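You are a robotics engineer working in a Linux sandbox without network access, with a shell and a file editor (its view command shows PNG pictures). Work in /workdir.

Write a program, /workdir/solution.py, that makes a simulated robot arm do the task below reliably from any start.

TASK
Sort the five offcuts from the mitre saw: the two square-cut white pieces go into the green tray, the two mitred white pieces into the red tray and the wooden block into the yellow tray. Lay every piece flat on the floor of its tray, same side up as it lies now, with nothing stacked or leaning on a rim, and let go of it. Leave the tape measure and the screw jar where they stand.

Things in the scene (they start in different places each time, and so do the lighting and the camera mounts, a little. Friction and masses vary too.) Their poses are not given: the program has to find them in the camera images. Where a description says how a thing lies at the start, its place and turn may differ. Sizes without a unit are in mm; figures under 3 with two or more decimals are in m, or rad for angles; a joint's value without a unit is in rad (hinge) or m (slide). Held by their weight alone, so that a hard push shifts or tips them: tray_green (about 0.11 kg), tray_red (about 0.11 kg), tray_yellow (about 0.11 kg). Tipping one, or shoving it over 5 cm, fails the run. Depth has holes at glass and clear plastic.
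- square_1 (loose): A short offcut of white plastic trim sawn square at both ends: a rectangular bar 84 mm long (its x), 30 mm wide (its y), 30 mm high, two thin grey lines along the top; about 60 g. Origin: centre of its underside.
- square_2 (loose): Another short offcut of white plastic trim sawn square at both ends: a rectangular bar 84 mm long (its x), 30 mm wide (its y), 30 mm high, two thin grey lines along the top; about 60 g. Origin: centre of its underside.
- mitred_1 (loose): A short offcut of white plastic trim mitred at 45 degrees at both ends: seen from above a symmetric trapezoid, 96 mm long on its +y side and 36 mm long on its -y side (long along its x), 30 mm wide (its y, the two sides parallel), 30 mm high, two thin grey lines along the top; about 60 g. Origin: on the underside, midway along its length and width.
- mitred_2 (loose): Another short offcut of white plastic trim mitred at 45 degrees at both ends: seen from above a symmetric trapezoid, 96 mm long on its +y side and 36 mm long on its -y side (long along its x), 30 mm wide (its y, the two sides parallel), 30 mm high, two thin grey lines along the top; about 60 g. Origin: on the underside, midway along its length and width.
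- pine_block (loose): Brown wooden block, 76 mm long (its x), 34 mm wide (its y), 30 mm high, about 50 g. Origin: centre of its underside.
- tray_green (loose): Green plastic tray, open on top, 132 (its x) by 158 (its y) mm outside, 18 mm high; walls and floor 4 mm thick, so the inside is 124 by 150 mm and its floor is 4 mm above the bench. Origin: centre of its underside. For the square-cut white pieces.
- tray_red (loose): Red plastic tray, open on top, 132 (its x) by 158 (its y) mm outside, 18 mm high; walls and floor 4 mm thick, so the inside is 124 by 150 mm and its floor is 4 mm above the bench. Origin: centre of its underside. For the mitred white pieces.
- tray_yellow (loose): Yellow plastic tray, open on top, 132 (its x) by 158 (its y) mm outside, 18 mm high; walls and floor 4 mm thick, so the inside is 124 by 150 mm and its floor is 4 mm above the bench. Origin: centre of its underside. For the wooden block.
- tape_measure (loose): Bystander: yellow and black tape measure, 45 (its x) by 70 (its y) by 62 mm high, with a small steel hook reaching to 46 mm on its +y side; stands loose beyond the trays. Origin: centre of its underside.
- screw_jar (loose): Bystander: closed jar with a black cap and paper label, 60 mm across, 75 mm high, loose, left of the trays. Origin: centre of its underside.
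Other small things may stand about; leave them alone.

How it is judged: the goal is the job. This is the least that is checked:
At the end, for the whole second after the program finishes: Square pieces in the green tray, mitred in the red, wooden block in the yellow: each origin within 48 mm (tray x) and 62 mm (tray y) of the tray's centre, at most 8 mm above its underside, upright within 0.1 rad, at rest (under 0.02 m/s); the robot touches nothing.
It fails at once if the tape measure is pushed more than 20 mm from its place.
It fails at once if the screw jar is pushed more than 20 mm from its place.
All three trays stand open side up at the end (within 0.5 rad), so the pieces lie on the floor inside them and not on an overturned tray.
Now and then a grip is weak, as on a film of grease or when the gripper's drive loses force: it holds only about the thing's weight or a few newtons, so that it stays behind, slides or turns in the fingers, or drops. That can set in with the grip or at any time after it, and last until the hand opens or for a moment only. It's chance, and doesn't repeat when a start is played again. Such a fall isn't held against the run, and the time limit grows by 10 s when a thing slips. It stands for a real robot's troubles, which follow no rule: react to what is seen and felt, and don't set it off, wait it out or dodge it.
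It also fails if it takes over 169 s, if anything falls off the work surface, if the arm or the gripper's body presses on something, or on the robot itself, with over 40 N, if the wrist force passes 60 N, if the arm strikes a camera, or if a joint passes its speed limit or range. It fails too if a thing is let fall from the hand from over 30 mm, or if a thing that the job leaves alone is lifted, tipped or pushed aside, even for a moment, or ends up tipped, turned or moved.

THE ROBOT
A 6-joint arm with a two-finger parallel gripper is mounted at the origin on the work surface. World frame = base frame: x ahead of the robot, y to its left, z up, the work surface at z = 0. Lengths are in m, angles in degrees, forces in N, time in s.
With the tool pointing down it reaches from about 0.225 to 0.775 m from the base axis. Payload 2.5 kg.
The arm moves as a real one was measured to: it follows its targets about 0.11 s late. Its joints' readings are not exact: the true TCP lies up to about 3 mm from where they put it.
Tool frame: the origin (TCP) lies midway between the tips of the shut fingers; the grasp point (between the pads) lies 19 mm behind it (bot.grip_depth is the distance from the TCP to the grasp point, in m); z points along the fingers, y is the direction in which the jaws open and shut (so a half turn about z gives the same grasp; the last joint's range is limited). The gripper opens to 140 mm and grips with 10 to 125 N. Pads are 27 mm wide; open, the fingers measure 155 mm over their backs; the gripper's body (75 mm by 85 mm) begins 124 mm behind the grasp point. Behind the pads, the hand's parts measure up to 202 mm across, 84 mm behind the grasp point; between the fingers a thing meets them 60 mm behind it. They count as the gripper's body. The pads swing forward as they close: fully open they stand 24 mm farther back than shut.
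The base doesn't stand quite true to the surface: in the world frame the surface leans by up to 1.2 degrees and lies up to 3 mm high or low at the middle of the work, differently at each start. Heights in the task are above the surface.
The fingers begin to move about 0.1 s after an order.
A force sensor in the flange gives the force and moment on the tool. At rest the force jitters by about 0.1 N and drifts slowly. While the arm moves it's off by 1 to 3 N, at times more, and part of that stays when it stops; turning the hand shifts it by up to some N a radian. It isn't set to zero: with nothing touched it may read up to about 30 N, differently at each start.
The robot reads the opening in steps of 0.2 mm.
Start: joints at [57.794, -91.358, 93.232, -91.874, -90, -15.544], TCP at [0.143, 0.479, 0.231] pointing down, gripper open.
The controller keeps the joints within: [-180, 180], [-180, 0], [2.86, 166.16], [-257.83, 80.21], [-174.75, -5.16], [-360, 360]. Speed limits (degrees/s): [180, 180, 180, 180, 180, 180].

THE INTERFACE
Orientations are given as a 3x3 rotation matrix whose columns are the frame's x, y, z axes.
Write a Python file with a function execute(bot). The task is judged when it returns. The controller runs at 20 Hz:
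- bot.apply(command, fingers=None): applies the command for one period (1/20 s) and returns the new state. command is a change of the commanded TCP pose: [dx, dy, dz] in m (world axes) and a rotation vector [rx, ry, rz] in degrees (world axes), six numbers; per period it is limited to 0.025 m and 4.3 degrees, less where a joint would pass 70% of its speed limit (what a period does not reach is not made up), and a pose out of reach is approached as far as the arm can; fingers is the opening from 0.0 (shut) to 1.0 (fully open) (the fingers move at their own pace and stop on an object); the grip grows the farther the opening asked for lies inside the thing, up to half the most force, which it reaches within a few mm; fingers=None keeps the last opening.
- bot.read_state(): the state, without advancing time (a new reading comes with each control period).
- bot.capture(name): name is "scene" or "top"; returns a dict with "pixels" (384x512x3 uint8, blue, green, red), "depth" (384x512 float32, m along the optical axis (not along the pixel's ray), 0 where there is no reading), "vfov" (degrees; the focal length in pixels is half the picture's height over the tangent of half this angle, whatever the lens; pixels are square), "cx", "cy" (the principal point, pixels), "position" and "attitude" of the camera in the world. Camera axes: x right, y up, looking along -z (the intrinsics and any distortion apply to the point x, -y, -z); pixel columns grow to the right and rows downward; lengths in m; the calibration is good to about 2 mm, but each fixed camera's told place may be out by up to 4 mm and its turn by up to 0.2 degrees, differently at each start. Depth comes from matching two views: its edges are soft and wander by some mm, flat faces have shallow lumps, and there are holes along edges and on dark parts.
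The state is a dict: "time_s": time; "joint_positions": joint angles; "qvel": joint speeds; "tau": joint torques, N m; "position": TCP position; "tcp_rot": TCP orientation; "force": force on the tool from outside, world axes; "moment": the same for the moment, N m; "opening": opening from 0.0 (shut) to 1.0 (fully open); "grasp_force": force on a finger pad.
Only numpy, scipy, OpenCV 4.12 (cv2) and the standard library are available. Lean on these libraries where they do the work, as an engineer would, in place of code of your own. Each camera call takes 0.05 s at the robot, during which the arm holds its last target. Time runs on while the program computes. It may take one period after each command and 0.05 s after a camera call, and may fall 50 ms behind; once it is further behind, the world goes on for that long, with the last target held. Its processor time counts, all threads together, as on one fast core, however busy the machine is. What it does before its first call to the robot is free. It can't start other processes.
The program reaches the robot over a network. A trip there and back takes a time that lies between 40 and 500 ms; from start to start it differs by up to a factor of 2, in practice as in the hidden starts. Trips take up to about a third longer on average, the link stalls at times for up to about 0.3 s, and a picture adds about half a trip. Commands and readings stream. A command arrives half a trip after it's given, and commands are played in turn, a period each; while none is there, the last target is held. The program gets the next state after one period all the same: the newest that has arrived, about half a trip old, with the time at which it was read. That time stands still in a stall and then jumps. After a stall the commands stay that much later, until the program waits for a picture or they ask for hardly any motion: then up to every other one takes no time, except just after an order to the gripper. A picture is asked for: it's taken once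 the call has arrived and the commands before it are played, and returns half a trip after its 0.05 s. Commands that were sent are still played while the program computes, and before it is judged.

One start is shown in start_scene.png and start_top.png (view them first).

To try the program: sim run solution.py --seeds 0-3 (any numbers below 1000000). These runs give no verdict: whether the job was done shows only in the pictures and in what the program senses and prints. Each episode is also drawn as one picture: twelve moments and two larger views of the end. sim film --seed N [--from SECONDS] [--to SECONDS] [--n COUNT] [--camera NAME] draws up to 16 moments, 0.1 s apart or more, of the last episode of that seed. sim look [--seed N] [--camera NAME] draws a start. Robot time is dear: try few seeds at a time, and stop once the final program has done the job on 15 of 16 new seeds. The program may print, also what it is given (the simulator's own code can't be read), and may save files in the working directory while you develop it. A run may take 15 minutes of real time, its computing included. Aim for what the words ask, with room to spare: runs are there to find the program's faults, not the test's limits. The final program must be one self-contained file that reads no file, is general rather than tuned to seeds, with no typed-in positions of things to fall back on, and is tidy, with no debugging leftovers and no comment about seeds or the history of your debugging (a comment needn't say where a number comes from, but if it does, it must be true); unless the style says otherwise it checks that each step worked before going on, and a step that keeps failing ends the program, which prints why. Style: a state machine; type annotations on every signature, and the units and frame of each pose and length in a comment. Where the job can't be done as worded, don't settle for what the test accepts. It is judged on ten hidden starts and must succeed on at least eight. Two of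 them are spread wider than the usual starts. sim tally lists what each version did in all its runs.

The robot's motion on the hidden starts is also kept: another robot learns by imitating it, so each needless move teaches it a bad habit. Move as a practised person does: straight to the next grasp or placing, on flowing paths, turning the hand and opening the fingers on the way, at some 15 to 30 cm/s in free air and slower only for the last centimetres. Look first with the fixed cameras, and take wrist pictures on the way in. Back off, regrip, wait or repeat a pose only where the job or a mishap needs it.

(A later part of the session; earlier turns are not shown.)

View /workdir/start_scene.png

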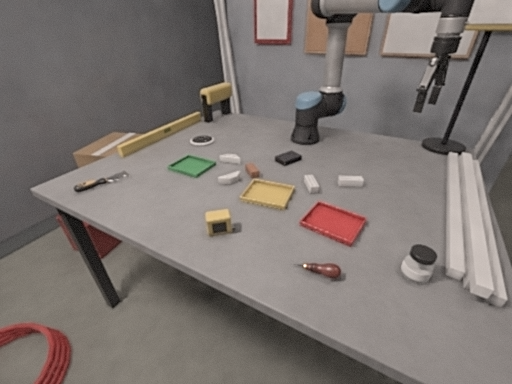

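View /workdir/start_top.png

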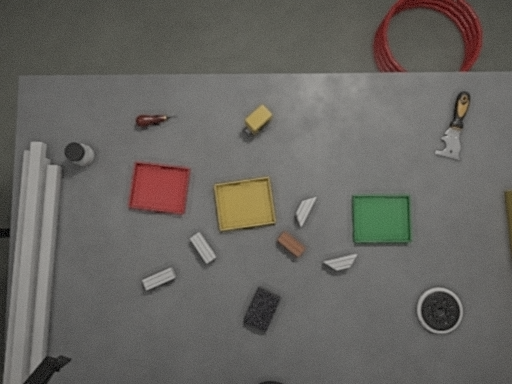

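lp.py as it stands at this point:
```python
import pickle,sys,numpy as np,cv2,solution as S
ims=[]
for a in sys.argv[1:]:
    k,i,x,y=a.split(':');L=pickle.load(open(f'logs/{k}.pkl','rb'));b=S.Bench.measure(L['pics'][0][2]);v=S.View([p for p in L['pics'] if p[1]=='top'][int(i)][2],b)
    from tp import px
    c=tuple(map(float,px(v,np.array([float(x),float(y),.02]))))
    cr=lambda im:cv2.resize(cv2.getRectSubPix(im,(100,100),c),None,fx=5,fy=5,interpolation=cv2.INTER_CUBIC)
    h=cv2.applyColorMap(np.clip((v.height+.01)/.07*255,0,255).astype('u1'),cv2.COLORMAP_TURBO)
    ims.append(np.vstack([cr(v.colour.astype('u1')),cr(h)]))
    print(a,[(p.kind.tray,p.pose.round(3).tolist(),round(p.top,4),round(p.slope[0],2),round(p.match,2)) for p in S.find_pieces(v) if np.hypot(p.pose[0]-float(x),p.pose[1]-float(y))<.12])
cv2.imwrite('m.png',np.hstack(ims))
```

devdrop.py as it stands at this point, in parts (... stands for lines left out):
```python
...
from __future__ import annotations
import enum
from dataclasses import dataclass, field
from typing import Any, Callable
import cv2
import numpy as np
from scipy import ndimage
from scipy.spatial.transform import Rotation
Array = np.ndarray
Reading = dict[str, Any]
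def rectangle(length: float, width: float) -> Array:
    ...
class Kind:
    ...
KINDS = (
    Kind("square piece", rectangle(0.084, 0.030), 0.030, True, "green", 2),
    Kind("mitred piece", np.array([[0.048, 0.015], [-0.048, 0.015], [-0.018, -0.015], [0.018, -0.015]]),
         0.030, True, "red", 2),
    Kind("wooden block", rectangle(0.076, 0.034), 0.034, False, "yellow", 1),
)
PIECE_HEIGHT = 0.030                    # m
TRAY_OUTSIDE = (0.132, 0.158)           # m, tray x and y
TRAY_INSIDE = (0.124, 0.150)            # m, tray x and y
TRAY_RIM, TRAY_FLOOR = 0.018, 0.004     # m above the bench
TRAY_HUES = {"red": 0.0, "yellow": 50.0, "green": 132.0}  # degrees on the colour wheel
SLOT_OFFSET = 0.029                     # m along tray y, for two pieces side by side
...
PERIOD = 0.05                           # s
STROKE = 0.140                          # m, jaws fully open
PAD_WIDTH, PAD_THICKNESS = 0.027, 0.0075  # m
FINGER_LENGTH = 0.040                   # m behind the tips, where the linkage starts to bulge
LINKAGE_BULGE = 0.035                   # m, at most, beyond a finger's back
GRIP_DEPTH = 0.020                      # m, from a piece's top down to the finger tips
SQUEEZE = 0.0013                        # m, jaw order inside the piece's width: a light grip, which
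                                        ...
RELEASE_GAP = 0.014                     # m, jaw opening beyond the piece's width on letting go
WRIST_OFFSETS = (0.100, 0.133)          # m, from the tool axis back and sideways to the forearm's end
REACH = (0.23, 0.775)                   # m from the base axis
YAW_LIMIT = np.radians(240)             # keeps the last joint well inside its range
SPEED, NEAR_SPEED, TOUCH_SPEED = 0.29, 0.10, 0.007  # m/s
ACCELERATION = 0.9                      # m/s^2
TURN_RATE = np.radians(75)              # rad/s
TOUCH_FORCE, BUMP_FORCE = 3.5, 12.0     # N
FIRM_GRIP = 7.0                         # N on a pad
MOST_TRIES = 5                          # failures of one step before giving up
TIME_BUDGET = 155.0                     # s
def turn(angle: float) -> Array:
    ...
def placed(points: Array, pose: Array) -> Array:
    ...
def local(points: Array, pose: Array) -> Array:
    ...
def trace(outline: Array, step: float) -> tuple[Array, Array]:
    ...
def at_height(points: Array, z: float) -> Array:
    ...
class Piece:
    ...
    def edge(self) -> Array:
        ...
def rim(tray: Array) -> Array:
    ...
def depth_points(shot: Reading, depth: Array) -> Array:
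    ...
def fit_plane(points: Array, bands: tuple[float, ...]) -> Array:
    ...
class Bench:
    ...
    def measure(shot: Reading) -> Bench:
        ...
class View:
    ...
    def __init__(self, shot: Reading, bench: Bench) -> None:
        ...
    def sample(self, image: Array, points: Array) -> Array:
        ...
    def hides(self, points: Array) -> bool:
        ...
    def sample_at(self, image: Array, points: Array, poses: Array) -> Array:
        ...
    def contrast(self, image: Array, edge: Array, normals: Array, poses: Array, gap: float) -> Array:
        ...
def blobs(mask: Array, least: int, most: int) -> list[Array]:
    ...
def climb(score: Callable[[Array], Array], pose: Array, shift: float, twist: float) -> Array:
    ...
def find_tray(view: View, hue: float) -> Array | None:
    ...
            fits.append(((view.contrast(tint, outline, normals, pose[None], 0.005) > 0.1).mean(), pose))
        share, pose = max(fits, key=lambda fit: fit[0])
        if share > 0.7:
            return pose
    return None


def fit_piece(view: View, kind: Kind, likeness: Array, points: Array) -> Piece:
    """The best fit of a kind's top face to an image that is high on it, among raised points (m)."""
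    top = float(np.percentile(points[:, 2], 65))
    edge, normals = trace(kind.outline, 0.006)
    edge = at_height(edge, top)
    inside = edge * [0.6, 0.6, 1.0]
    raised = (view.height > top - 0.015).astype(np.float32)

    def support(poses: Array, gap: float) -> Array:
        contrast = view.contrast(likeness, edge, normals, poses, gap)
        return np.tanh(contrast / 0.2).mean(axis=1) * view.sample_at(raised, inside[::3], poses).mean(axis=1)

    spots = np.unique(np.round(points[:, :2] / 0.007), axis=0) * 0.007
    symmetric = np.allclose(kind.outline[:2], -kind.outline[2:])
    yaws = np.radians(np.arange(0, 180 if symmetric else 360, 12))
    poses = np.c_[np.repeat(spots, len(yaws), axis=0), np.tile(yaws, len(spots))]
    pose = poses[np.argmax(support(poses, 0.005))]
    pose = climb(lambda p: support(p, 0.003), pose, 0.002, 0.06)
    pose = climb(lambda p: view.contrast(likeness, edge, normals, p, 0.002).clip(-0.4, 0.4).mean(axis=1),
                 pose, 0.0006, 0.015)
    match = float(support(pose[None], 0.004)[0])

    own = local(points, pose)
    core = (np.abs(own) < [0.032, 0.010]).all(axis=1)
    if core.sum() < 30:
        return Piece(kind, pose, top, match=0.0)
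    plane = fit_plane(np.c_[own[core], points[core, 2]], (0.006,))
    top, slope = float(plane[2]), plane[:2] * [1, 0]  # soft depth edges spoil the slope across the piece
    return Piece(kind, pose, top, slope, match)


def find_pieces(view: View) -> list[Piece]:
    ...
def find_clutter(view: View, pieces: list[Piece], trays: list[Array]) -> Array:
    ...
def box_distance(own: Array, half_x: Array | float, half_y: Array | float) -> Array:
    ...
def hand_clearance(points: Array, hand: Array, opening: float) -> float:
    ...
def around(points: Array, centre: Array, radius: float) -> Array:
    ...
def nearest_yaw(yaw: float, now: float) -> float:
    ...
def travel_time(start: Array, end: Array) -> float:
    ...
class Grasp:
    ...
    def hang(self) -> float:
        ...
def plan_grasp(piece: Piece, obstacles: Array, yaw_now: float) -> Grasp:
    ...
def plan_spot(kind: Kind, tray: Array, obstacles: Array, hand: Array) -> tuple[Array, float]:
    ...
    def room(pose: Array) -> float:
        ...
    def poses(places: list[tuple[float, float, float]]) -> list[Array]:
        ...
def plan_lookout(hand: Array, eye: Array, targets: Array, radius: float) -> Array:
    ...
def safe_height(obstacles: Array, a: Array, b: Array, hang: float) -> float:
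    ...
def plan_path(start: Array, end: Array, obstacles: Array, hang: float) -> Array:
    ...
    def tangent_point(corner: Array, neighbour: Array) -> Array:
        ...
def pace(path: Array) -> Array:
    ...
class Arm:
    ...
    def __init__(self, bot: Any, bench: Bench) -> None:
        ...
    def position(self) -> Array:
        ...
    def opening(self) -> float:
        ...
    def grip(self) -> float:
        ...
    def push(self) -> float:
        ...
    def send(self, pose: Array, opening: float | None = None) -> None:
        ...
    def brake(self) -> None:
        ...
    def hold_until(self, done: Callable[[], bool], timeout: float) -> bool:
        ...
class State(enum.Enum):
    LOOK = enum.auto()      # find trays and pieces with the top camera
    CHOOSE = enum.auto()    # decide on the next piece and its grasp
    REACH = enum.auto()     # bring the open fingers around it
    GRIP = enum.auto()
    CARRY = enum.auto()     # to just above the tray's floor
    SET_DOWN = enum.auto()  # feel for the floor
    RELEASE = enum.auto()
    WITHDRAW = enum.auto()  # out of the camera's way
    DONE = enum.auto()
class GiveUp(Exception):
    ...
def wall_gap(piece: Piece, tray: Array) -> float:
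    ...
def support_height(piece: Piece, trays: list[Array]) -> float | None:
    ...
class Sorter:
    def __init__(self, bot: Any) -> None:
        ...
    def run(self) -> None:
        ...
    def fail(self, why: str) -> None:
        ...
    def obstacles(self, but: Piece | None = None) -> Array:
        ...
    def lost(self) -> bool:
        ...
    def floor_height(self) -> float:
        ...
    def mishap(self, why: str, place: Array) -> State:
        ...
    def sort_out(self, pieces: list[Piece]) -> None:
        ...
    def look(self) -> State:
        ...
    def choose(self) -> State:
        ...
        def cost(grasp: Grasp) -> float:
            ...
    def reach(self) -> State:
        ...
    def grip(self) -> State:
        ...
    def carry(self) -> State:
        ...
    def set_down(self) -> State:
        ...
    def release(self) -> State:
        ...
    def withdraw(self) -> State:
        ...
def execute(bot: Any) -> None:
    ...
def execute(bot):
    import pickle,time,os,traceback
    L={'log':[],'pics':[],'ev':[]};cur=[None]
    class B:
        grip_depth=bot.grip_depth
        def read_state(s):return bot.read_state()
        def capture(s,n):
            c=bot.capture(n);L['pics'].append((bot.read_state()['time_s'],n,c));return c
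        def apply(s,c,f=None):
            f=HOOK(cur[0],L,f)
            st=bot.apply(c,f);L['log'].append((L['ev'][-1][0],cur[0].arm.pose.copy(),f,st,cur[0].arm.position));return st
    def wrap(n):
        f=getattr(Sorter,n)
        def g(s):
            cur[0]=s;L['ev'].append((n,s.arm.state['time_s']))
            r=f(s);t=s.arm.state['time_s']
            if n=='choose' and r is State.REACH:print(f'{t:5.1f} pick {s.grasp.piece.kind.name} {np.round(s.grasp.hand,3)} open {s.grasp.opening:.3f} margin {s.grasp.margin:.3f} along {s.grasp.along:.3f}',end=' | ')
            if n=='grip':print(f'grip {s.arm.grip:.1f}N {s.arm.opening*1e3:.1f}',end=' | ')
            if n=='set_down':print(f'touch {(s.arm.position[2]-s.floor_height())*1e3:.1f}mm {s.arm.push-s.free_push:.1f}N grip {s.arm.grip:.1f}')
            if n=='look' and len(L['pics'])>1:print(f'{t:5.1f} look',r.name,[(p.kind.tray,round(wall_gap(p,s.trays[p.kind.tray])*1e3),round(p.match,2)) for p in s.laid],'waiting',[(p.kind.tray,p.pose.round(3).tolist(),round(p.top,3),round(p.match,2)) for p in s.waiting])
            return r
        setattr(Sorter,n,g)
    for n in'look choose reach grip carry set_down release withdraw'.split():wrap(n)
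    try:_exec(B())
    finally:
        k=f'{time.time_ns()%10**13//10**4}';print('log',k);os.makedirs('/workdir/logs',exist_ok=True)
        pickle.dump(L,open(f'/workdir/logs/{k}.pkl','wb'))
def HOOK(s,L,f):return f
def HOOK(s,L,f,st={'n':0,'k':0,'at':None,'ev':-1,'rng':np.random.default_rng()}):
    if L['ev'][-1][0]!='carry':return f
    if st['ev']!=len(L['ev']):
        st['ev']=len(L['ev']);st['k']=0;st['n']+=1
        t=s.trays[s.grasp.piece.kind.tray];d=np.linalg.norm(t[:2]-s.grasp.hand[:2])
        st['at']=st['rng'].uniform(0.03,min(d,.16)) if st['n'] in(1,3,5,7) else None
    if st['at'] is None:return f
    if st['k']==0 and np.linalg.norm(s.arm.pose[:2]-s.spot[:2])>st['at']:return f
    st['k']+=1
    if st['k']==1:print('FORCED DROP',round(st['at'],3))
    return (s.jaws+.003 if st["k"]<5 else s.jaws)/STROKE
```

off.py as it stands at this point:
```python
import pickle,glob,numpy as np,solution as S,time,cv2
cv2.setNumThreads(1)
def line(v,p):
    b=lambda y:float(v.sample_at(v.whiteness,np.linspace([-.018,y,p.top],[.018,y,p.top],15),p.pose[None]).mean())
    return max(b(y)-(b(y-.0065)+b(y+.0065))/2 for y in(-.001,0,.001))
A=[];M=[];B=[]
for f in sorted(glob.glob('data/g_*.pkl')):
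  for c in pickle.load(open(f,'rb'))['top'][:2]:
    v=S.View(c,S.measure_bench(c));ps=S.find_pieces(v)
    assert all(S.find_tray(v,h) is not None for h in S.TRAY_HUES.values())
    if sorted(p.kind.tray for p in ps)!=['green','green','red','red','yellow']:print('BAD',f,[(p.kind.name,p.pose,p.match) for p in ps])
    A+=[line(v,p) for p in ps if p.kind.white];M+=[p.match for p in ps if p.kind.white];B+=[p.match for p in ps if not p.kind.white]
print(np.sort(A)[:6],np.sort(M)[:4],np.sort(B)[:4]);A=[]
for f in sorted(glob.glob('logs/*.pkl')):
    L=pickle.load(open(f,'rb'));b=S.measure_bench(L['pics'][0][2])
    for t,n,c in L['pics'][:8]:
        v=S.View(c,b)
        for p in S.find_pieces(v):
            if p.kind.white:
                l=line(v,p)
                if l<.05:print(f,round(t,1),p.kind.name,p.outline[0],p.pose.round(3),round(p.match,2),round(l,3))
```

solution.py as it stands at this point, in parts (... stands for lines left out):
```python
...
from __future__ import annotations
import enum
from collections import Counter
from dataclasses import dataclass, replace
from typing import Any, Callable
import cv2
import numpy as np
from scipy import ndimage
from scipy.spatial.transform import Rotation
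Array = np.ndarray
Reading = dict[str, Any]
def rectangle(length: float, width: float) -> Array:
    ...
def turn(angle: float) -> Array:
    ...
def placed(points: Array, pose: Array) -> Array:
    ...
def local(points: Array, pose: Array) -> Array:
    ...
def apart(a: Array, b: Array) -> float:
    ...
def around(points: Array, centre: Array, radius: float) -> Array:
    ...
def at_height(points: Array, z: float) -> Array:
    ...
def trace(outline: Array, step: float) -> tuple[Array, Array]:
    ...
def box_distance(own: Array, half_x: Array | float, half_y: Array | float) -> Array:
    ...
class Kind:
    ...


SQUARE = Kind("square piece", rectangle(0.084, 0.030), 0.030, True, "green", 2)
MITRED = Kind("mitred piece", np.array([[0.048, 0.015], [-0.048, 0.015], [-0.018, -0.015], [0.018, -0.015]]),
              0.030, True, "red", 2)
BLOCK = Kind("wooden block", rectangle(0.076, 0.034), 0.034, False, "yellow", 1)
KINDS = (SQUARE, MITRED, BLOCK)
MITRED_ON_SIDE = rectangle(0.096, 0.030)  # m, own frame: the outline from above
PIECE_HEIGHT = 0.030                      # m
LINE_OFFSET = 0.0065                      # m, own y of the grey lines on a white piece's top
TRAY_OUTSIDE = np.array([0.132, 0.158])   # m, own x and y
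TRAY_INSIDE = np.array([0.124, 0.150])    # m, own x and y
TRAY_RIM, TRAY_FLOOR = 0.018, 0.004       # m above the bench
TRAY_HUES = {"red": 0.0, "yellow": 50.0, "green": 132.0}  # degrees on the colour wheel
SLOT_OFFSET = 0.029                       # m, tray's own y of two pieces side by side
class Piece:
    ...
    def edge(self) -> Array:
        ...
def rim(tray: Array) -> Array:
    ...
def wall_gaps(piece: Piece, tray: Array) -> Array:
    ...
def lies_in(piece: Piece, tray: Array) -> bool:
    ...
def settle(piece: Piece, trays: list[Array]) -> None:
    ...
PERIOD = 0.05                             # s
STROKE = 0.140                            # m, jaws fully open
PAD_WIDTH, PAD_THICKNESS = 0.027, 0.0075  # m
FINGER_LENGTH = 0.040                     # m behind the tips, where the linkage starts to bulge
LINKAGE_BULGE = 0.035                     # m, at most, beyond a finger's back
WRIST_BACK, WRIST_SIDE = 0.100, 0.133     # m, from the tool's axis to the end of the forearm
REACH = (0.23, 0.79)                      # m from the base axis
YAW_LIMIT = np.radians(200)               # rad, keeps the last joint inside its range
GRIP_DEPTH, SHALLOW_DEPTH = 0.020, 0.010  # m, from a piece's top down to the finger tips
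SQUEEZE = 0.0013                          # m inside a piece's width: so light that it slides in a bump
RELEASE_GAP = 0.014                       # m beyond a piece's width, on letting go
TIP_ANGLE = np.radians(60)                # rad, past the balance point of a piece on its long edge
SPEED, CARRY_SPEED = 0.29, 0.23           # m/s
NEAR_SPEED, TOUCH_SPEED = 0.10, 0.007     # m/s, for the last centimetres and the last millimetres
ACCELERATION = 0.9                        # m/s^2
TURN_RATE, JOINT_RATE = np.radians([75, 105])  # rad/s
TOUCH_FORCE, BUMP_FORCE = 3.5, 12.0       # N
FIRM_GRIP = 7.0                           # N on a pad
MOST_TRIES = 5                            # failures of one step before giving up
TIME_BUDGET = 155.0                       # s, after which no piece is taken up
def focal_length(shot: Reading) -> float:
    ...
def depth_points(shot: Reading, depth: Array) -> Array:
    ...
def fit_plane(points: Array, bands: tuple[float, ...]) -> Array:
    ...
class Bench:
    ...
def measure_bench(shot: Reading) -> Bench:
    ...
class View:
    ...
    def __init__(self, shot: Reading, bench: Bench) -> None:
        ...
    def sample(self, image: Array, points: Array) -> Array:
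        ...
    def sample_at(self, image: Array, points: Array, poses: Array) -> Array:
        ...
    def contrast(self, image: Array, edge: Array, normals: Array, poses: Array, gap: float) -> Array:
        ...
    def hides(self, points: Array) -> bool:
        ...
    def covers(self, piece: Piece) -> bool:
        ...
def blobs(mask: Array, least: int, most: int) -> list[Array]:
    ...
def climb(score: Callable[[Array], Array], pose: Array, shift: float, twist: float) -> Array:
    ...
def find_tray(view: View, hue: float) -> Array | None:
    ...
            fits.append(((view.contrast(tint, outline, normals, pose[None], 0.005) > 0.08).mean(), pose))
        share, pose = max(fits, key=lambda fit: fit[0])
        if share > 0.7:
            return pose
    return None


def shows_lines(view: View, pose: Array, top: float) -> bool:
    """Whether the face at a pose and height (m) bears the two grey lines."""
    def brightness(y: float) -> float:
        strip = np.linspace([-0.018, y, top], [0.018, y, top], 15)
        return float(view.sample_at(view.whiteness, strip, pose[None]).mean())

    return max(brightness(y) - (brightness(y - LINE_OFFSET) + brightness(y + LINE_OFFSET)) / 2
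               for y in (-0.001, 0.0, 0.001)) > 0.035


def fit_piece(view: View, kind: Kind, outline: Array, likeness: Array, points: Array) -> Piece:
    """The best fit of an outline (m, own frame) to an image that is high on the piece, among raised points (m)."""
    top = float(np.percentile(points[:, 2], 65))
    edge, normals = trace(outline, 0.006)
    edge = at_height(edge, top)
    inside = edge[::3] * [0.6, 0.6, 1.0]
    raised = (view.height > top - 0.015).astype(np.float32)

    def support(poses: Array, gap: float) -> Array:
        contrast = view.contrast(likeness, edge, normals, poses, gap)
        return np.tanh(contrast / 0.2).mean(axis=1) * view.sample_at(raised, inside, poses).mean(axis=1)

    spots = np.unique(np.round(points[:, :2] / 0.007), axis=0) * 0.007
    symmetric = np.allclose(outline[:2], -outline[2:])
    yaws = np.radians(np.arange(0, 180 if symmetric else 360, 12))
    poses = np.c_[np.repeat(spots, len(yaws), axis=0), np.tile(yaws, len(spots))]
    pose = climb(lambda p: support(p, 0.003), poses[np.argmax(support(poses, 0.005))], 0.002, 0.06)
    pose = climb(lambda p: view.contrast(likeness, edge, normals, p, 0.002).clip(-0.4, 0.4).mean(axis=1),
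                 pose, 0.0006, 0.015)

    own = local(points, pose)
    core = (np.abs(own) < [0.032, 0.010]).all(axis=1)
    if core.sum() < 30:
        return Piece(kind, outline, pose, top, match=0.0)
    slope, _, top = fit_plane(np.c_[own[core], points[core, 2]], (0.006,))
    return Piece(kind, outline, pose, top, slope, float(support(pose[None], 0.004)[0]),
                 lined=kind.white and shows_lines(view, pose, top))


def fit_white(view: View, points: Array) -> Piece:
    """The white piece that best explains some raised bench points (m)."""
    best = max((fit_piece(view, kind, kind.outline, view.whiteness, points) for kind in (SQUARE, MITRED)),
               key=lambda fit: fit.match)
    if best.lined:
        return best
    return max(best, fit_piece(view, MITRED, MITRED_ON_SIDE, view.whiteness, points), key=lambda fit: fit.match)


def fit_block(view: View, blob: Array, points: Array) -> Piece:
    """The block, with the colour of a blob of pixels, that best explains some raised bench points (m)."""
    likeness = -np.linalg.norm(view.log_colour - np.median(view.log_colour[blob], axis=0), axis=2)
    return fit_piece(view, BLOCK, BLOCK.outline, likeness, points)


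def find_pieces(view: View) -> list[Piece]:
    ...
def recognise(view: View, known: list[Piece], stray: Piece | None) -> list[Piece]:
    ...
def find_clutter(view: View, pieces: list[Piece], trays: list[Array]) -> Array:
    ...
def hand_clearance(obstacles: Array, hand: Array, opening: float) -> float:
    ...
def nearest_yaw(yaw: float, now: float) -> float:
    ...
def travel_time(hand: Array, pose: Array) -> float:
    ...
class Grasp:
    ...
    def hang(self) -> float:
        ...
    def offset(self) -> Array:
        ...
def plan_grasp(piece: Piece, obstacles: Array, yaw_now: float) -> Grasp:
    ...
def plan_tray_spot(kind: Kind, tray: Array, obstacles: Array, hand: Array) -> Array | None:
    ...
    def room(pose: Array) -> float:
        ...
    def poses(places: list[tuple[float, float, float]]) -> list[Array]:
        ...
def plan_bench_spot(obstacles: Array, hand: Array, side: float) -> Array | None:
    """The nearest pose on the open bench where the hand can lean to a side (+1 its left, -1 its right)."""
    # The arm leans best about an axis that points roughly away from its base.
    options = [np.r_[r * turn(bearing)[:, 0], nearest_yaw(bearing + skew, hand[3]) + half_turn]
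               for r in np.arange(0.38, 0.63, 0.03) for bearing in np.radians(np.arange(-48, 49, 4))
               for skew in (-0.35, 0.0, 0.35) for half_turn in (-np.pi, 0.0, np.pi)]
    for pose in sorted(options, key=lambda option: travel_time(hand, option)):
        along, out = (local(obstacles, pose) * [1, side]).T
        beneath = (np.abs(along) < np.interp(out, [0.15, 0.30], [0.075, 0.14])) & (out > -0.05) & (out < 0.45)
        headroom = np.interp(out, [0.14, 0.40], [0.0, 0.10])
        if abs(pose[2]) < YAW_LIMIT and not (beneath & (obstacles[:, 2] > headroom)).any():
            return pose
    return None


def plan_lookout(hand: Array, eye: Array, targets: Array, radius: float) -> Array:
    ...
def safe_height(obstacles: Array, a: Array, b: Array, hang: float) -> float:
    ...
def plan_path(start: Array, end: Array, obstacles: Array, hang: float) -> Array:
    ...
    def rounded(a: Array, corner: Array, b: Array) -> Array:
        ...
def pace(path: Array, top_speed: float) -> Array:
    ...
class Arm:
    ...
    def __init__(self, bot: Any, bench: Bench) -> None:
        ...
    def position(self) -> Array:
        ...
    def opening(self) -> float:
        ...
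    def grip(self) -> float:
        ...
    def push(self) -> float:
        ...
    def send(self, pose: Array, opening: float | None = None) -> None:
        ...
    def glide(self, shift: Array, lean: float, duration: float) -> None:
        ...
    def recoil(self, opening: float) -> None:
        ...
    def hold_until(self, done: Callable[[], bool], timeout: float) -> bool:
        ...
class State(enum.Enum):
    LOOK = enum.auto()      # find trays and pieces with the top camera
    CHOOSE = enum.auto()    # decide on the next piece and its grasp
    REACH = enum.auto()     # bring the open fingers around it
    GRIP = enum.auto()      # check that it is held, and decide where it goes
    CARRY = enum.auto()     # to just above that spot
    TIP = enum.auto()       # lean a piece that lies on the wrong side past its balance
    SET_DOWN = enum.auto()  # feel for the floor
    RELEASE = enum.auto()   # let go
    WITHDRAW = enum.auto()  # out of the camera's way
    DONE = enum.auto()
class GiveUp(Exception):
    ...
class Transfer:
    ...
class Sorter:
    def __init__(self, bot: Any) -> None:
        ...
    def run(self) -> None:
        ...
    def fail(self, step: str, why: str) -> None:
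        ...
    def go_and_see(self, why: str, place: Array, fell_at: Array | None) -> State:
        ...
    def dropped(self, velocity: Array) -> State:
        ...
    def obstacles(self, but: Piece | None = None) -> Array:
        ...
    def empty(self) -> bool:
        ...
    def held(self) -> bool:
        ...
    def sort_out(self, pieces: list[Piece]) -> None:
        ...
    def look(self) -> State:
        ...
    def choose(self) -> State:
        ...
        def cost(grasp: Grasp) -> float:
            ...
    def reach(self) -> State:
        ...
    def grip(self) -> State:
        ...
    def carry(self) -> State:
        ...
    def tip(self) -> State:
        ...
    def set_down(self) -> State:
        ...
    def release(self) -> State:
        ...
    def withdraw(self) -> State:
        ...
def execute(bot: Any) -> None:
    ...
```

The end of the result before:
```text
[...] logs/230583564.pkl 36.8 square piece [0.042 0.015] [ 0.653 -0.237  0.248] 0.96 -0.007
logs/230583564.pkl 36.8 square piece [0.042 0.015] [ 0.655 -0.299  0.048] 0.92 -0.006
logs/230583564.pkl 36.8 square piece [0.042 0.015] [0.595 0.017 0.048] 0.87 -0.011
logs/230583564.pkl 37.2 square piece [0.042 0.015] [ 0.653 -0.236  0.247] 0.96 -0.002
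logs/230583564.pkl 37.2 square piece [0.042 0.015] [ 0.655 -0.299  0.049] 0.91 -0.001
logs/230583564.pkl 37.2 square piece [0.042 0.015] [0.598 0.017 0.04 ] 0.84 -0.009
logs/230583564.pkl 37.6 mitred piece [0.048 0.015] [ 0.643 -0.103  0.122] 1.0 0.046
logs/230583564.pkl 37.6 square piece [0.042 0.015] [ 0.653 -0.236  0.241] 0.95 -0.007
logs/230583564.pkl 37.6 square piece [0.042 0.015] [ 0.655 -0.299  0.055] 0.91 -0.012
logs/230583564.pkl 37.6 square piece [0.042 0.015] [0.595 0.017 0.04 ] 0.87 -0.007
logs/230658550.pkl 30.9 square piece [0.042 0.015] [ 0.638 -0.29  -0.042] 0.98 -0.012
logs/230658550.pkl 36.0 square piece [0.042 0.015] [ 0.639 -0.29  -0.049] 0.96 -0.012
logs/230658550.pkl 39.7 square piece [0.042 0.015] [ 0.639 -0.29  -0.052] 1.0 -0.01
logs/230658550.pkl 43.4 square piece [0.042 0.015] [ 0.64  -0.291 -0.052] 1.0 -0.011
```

```bash
cd /workdir; sed -i 's/S.Bench.measure/S.measure_bench/; s/v.colour.astype/(np.exp(v.log_colour)-7.5).astype/; s/round(p.slope\[0\],2)/round(p.slope,2)/; s/(100,100),c),None,fx=5,fy=5/(62,62),c),None,fx=8,fy=8/' lp.py; python3 lp.py 210021100:-1:0.515:-0.31 210769178:-1:0.717:0.05 230583564:-1:0.65:-0.27 230658550:-1:0.64:-0.27
```

View /workdir/m.png

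```text
210021100:-1:0.515:-0.31 [('red', [0.506, -0.345, 3.085], np.float64(0.0317), np.float64(-0.04), 0.99), ('red', [0.515, -0.289, -0.031], np.float64(0.0285), np.float64(0.05), 0.99)]
210769178:-1:0.717:0.05 [('red', [0.717, 0.082, 0.033], np.float64(0.0326), np.float64(-0.01), 1.0), ('red', [0.722, 0.024, 0.027], np.float64(0.0289), np.float64(0.11), 0.98)]
230583564:-1:0.65:-0.27 [('green', [0.653, -0.236, 0.244], np.float64(0.0325), np.float64(0.04), 0.96), ('green', [0.655, -0.299, 0.054], np.float64(0.0317), np.float64(0.03), 0.91)]
230658550:-1:0.64:-0.27 [('green', [0.66, -0.221, 3.027], np.float64(0.0307), np.float64(0.04), 1.0), ('green', [0.64, -0.291, -0.052], np.float64(0.0318), np.float64(-0.03), 1.0)]
```

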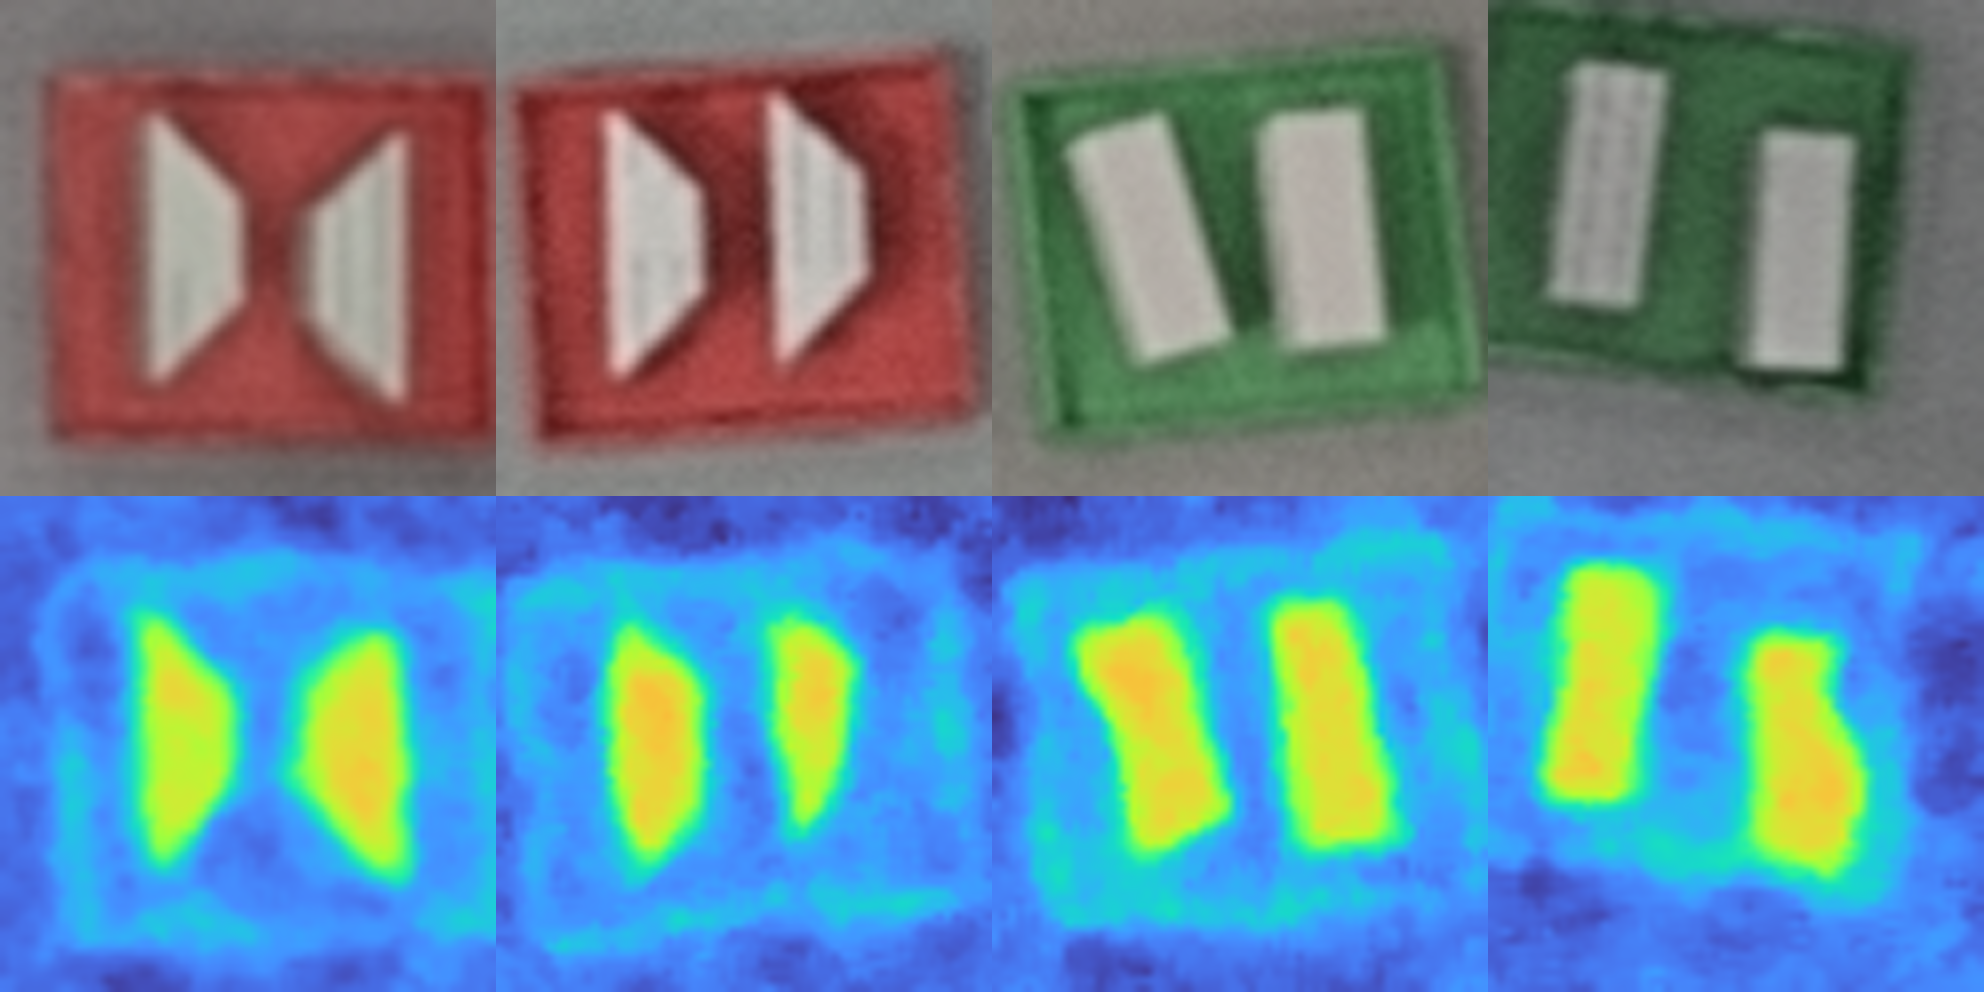

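```bash
cd /workdir; python3 - <<'E'
s=open('solution.py').read()
def rep(a,b):
    global s
    assert s.count(a)==1,a
    s=s.replace(a,b)
rep("MITRED_ON_SIDE = rectangle(0.096, 0.030)  # m, own frame: the outline from above\n","")
rep('''    best = max((fit_piece(view, kind, kind.outline, view.whiteness, points) for kind in (SQUARE, MITRED)),
               key=lambda fit: fit.match)
    if best.lined:
        return best
    return max(best, fit_piece(view, MITRED, MITRED_ON_SIDE, view.whiteness, points), key=lambda fit: fit.match)
''','''    return max((fit_piece(view, kind, view.whiteness, points) for kind in (SQUARE, MITRED)), key=lambda fit: fit.match)
''')
rep("fit_piece(view, BLOCK, BLOCK.outline, likeness, points)","fit_piece(view, BLOCK, likeness, points)")
rep('''def fit_piece(view: View, kind: Kind, outline: Array, likeness: Array, points: Array) -> Piece:
    """The best fit of an outline (m, own frame) to an image that is high on the piece, among raised points (m)."""
    top = float(np.percentile(points[:, 2], 65))
''','''def fit_piece(view: View, kind: Kind, likeness: Array, points: Array) -> Piece:
    """The best fit of a kind's top face to an image that is high on it, among raised bench points (m)."""
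    outline, top = kind.outline, float(np.percentile(points[:, 2], 65))
''')
a=s.index("def shows_lines");b=s.index("def fit_piece")
s=s[:a]+'''def shows_lines(view: View, kind: Kind, pose: Array, top: float) -> bool:
    """Whether the face of a white piece at a pose and height (m) bears the two grey lines."""
    half_length = min(0.028, np.abs(kind.outline[:, 0]).min() + 0.002)

    def brightness(y: float) -> float:
        strip = np.linspace([-half_length, y, top], [half_length, y, top], 25)
        return float(view.sample_at(view.log_colour, strip, pose[None]).mean())

    return max(brightness(y) - (brightness(y - LINE_OFFSET) + brightness(y + LINE_OFFSET)) / 2
               for y in (-0.001, 0.0, 0.001)) > 0.02


'''+s[b:]
rep("shows_lines(view, pose, top))","shows_lines(view, kind, pose, top))")
rep('''        if abs(pose[2]) < YAW_LIMIT and not (beneath''','''        askew = abs(np.sin(2 * pose[2])) > 0.3  # thin lines that run along the camera's pixels can vanish
        if askew and abs(pose[2]) < YAW_LIMIT and not (beneath''')
open('solution.py','w').write(s)
w=open('wrap.txt').read()
w=w.replace(" along {s.grasp.along:.3f}","").replace("s.floor_height()","s.transfer.floor").replace("s.free_push","s.transfer.free_push").replace("wall_gap(p,s.trays[p.kind.tray])","wall_gaps(p,s.trays[p.kind.tray]).min()").replace("carry set_down","carry tip set_down")
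w=w.replace("round(p.match,2)) for p in s.laid]","round(p.match,2),'L' if p.lined else '-') for p in s.laid]").replace("round(p.top,3),round(p.match,2)) for p in s.waiting]","round(float(p.top),3),round(p.match,2),'L' if p.lined else '-',bool(p.flat),(p.pose[:2]-p.fell_at).round(3).tolist()) for p in s.waiting if p.fell_at is not None]").replace("grip {s.arm.grip:.1f}')","grip {s.arm.grip:.1f} unsure {s.transfer.unsure}' if r is State.RELEASE else '')")
open('wrap.txt','w').write(w)
E
cat > drop.txt <<'E'
def HOOK(s,L,f,st={'n':0,'k':0,'at':None,'ev':-1,'rng':np.random.default_rng(),'done':set()}):
    if L['ev'][-1][0] not in('carry','set_down'):return f
    if L['ev'][-1][0]=='carry' and st['ev']!=len(L['ev']):
        st['ev']=len(L['ev']);st['k']=0;k=s.grasp.piece.kind
        d=apart(s.transfer.spot,s.grasp.hand)
        st['at']=st['rng'].uniform(0.04,max(.05,min(d-.03,.2))) if k not in st['done'] else None
        st['done'].add(k)
    if st['at'] is None:return f
    if st['k']==0 and apart(s.arm.pose,s.transfer.spot)>st['at']:return f
    st['k']+=1
    if st['k']==1:print('FORCED DROP',round(st['at'],3))
    if f is not None:return f
    return (s.width+.001)/STROKE if st['k']<3 else (s.width-SQUEEZE)/STROKE if st['k']==3 else None
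E
sed -i 's/v.whiteness,np.linspace(\[-.018,y,p.top\],\[.018,y,p.top\],15)/v.log_colour,np.linspace([-(h:=.028 if p.kind is S.SQUARE else .02),y,p.top],[h,y,p.top],25)/; s/l<.05/l<.04/' off.py; python3 off.py | awk '{print $1,$2,$3,$NF}' | head -30
cat solution.py wrap.txt drop.txt > devdrop.py; sim run devdrop.py --seeds 8-10 | cut -c1-380
```

```text
[0.04736614 0.04982567 0.050951 0.72659129]
logs/210021100.pkl 24.7 mitred 0.008
logs/210769178.pkl 26.7 mitred 0.019
logs/225017336.pkl 7.1 square -0.014
logs/225017336.pkl 8.4 square -0.015
logs/225017336.pkl 8.8 square -0.012
logs/225017336.pkl 9.3 square -0.014
logs/225017336.pkl 9.8 square -0.014
logs/230583564.pkl 7.3 square -0.004
logs/230583564.pkl 15.3 square -0.001
logs/230583564.pkl 25.0 square -0.006
logs/230583564.pkl 25.0 square -0.006
logs/230583564.pkl 35.7 square -0.016
logs/230583564.pkl 36.8 square -0.005
logs/230583564.pkl 36.8 square -0.008
logs/230583564.pkl 36.8 square -0.011
logs/230583564.pkl 37.2 square -0.004
logs/230583564.pkl 37.2 square -0.004
logs/230583564.pkl 37.2 square -0.01
logs/230583564.pkl 37.6 square -0.006
logs/230583564.pkl 37.6 square -0.011
logs/230583564.pkl 37.6 square -0.008
logs/230658550.pkl 30.9 square -0.012
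logs/230658550.pkl 36.0 square -0.013
logs/230658550.pkl 39.7 square -0.011
logs/230658550.pkl 43.4 square -0.013
seed 8: ran (41.08 s, 1.11 s of it while the program computed)
  peaks (forces smoothed over 0.04 s; joint_speed as a share of its limit): {'wrist_N': 21.08, 'joint_speed': 0.41}
  printed:
      0.2 pick mitred piece [0.367 0.251 0.01  0.58 ] open 0.066 margin 0.018 | grip 15.7N 29.2 | 3.5 s: a mitred piece slipped out of the fingers
      4.5 look CHOOSE [] waiting []
      4.5 pick mitred piece [0.37  0.244 0.01  0.546] open 0.066 margin 0.018 | grip 15.4N 29.4 | touch 0.1mm 7.2N grip 16.2 unsure False
     10.6 pick mitred piece [ 0.513 -0.209  0.01  -0.931] open 0.066 margin 0.018 | grip 17.0N 29.4 | touch 0.5mm 4.8N grip 17.4 unsure False
     14.8 pick square piece [ 0.428 -0.271  0.01   0.61 ] open 0.066 margin 0.018 | grip 15.6N 29.2 | FORCED DROP 0.114
    19.8 s: a square piece slipped out of the fingers
     20.9 look CHOOSE [('red', 12, 1.0, 'L'), ('red', 10, 1.0, 'L')] waiting []
     20.9 pick wooden block [0.534 0.153 0.01  0.649] open 0.070 margin 0.018 | grip 15.8N 33.4 | FORCED DROP 0.053
    24.7 s: a wooden block slipped out of the fingers
     25.7 look CHOOSE [('red', 12, 1.0, 'L'), ('red', 9, 0.99, 'L')] waiting [('yellow', [0.552, -0.026, -0.01], 0.034, 0.8, '-', True, [-0.011, 0.009])]
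     25.7 pick wooden block [ 0.552 -0.026  0.024 -0.01 ] open 0.070 margin 0.018 | grip 13.6N 33.2 | touch 0.1mm 6.2N grip 14.2 unsure False
     29.4 pick square piece [ 0.417  0.04   0.01  -0.799] open 0.066 margin 0.018 | grip 15.3N 29.4 | touch 0.8mm 6.6N grip 16.1 unsure False
     34.1 pick square piece [0.596 0.209 0.01  0.064] open 0.046 margin 0.008 | grip 11.6N 29.5 | touch 0.9mm 8.8N grip 16.4 unsure False
     39.2 look CHOOSE [('green', 16, 0.99, 'L'), ('green', 20, 0.95, 'L'), ('red', 12, 1.0, 'L'), ('red', 10, 1.0, 'L'), ('yellow', 23, 0.89, '-')] waiting []
    All five pieces lie in their trays.
    log 278430554
seed 9: ran (47.62 s, 1.67 s of it while the program computed)
  peaks (forces smoothed over 0.04 s; joint_speed as a share of its limit): {'wrist_N': 21.19, 'joint_speed': 0.46}
  printed:
      0.2 pick square piece [0.502 0.164 0.01  0.74 ] open 0.066 margin 0.018 | grip 15.7N 29.2 | FORCED DROP 0.068
    5.8 s: a square piece slipped out of the fingers
      6.9 look CHOOSE [] waiting [('green', [0.653, -0.232, 0.111], 0.034, 0.98, '-', True, [0.009, -0.003])]
      6.9 pick square piece [ 0.653 -0.232  0.024  0.111] open 0.066 margin 0.018 | grip 10.3N 29.4 | touch 2.5mm 4.5N grip 13.0 unsure False
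    13.4 s: a square piece lay on the wrong side and was tipped over
     16.5 look CHOOSE [] waiting []
     16.5 pick square piece [ 0.332 -0.235  0.01  -0.269] open 0.066 margin 0.018 | grip 12.4N 29.4 | touch 0.1mm 4.8N grip 16.2 unsure False
     21.3 pick mitred piece [ 0.5   -0.138  0.01   1.362] open 0.066 margin 0.018 | grip 12.0N 29.4 | FORCED DROP 0.065
    24.8 s: a mitred piece slipped out of the fingers
     25.9 look CHOOSE [('green', 19, 0.98, 'L')] waiting [('red', [0.62, -0.129, 0.775], 0.038, 0.84, '-', False, [0.007, -0.016])]
     25.9 pick mitred piece [ 0.62  -0.129  0.023  0.775] open 0.066 margin 0.018 | grip 15.9N 29.5 | touch 3.7mm 8.5N grip 19.0 unsure True
     30.7 pick square piece [0.479 0.037 0.01  0.848] open 0.066 margin 0.018 | grip 12.2N 29.4 | touch 0.3mm 3.8N grip 15.9 unsure False
     35.8 pick wooden block [ 0.436 -0.296  0.01  -1.484] open 0.070 margin 0.018 | grip 12.2N 33.4 | FORCED DROP 0.153
    40.6 s: a wooden block slipped out of the fingers
    41.7 s: cannot make out a mitred piece
     41.7 look WITHDRAW [('green', 19, 0.98, 'L'), ('red', 19, 1.0, '-'), ('green', 20, 1.0, 'L')] waiting []
    43.1 s: cannot make out a mitred piece
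     43.1 look WITHDRAW [('green', 19, 0.98, 'L'), ('red', 20, 1.0, '-'), ('green', 20, 1.0, 'L')] waiting []
    44.1 s: cannot make out a mitred piece
     44.1 look WITHDRAW [('green', 19, 0.98, 'L'), ('red', 20, 1.0, '-'), ('green', 20, 1.0, 'L')] waiting []
    44.9 s: cannot make out a mitred piece
     44.9 look WITHDRAW [('green', 19, 0.98, 'L'), ('red', 20, 1.0, '-'), ('green', 20, 1.0, 'L')] waiting []
    Stopped: cannot make out a mitred piece, 5 times.
    log 279172768
seed 10: ran (48.96 s, 1.13 s of it while the program computed)
  peaks (forces smoothed over 0.04 s; joint_speed as a share of its limit): {'wrist_N': 26.0, 'joint_speed': 0.5}
  printed:
      0.2 pick wooden block [0.391 0.21  0.01  1.04 ] open 0.070 margin 0.018 | grip 12.7N 33.4 | FORCED DROP 0.175
    4.2 s: a wooden block slipped out of the fingers
      5.4 look CHOOSE [] waiting [('yellow', [0.541, 0.218, 1.255], 0.03, 0.56, '-', True, [-0.03, 0.008])]
      5.4 pick wooden block [0.541 0.218 0.02  1.255] open 0.070 margin 0.018 | grip 13.1N 33.5 | touch 0.5mm 4.0N grip 16.2 unsure False
      9.3 pick square piece [0.538 0.081 0.01  2.643] open 0.066 margin 0.018 | grip 12.8N 29.4 | FORCED DROP 0.168
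    12.8 s: a square piece slipped out of the fingers
     13.8 look CHOOSE [('yellow', 33, 0.77, '-')] waiting [('green', [0.601, -0.105, 2.84], 0.03, 0.91, '-', True, [-0.012, -0.001])]
     13.8 pick square piece [ 0.601 -0.105  0.022  2.84 ] open 0.066 margin 0.018 | grip 13.8N 29.2 | touch 1.6mm 7.1N grip 14.1 unsure False
    19.9 s: a square piece lay on the wrong side and was tipped over
     23.0 look CHOOSE [('yellow', 34, 0.74, '-')] waiting []
     23.0 pick square piece [ 0.473 -0.028  0.01   2.708] open 0.066 margin 0.018 | grip 12.9N 29.4 | touch 0.9mm 8.3N grip 17.2 unsure False
     27.4 pick mitred piece [ 0.451 -0.175  0.01   0.827] open 0.066 margin 0.018 | grip 13.1N 29.4 | FORCED DROP 0.097
    touch 20.8mm 4.5N grip 11.8 unsure True
    32.3 s: a mitred piece touched down above the tray's floor
     33.5 look CHOOSE [('green', 20, 1.0, 'L'), ('red', 12, 1.0, 'L'), ('yellow', 34, 0.83, '-')] waiting []
     33.5 pick mitred piece [ 0.41  -0.301  0.01   0.567] open 0.066 margin 0.018 | grip 13.0N 29.4 | touch -0.4mm 4.1N grip 16.8 unsure False
     39.3 pick square piece [0.449 0.327 0.01  0.072] open 0.066 margin 0.018 | grip 12.6N 29.4 | touch 1.6mm 7.2N grip 16.6 unsure False
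     47.2 look CHOOSE [('green', 19, 1.0, 'L'), ('green', 18, 0.98, 'L'), ('red', 12, 1.0, 'L'), ('red', 11, 1.0, 'L'), ('yellow', 34, 0.83, '-')] waiting []
    All five pieces lie in their trays.
    log 278461840
seed 8 drawn, picture: /workdir/pics/film_27_8.png
seed 9 drawn, picture: /workdir/pics/film_27_9.png
seed 10 drawn, picture: /workdir/pics/film_27_10.png
3 run
```

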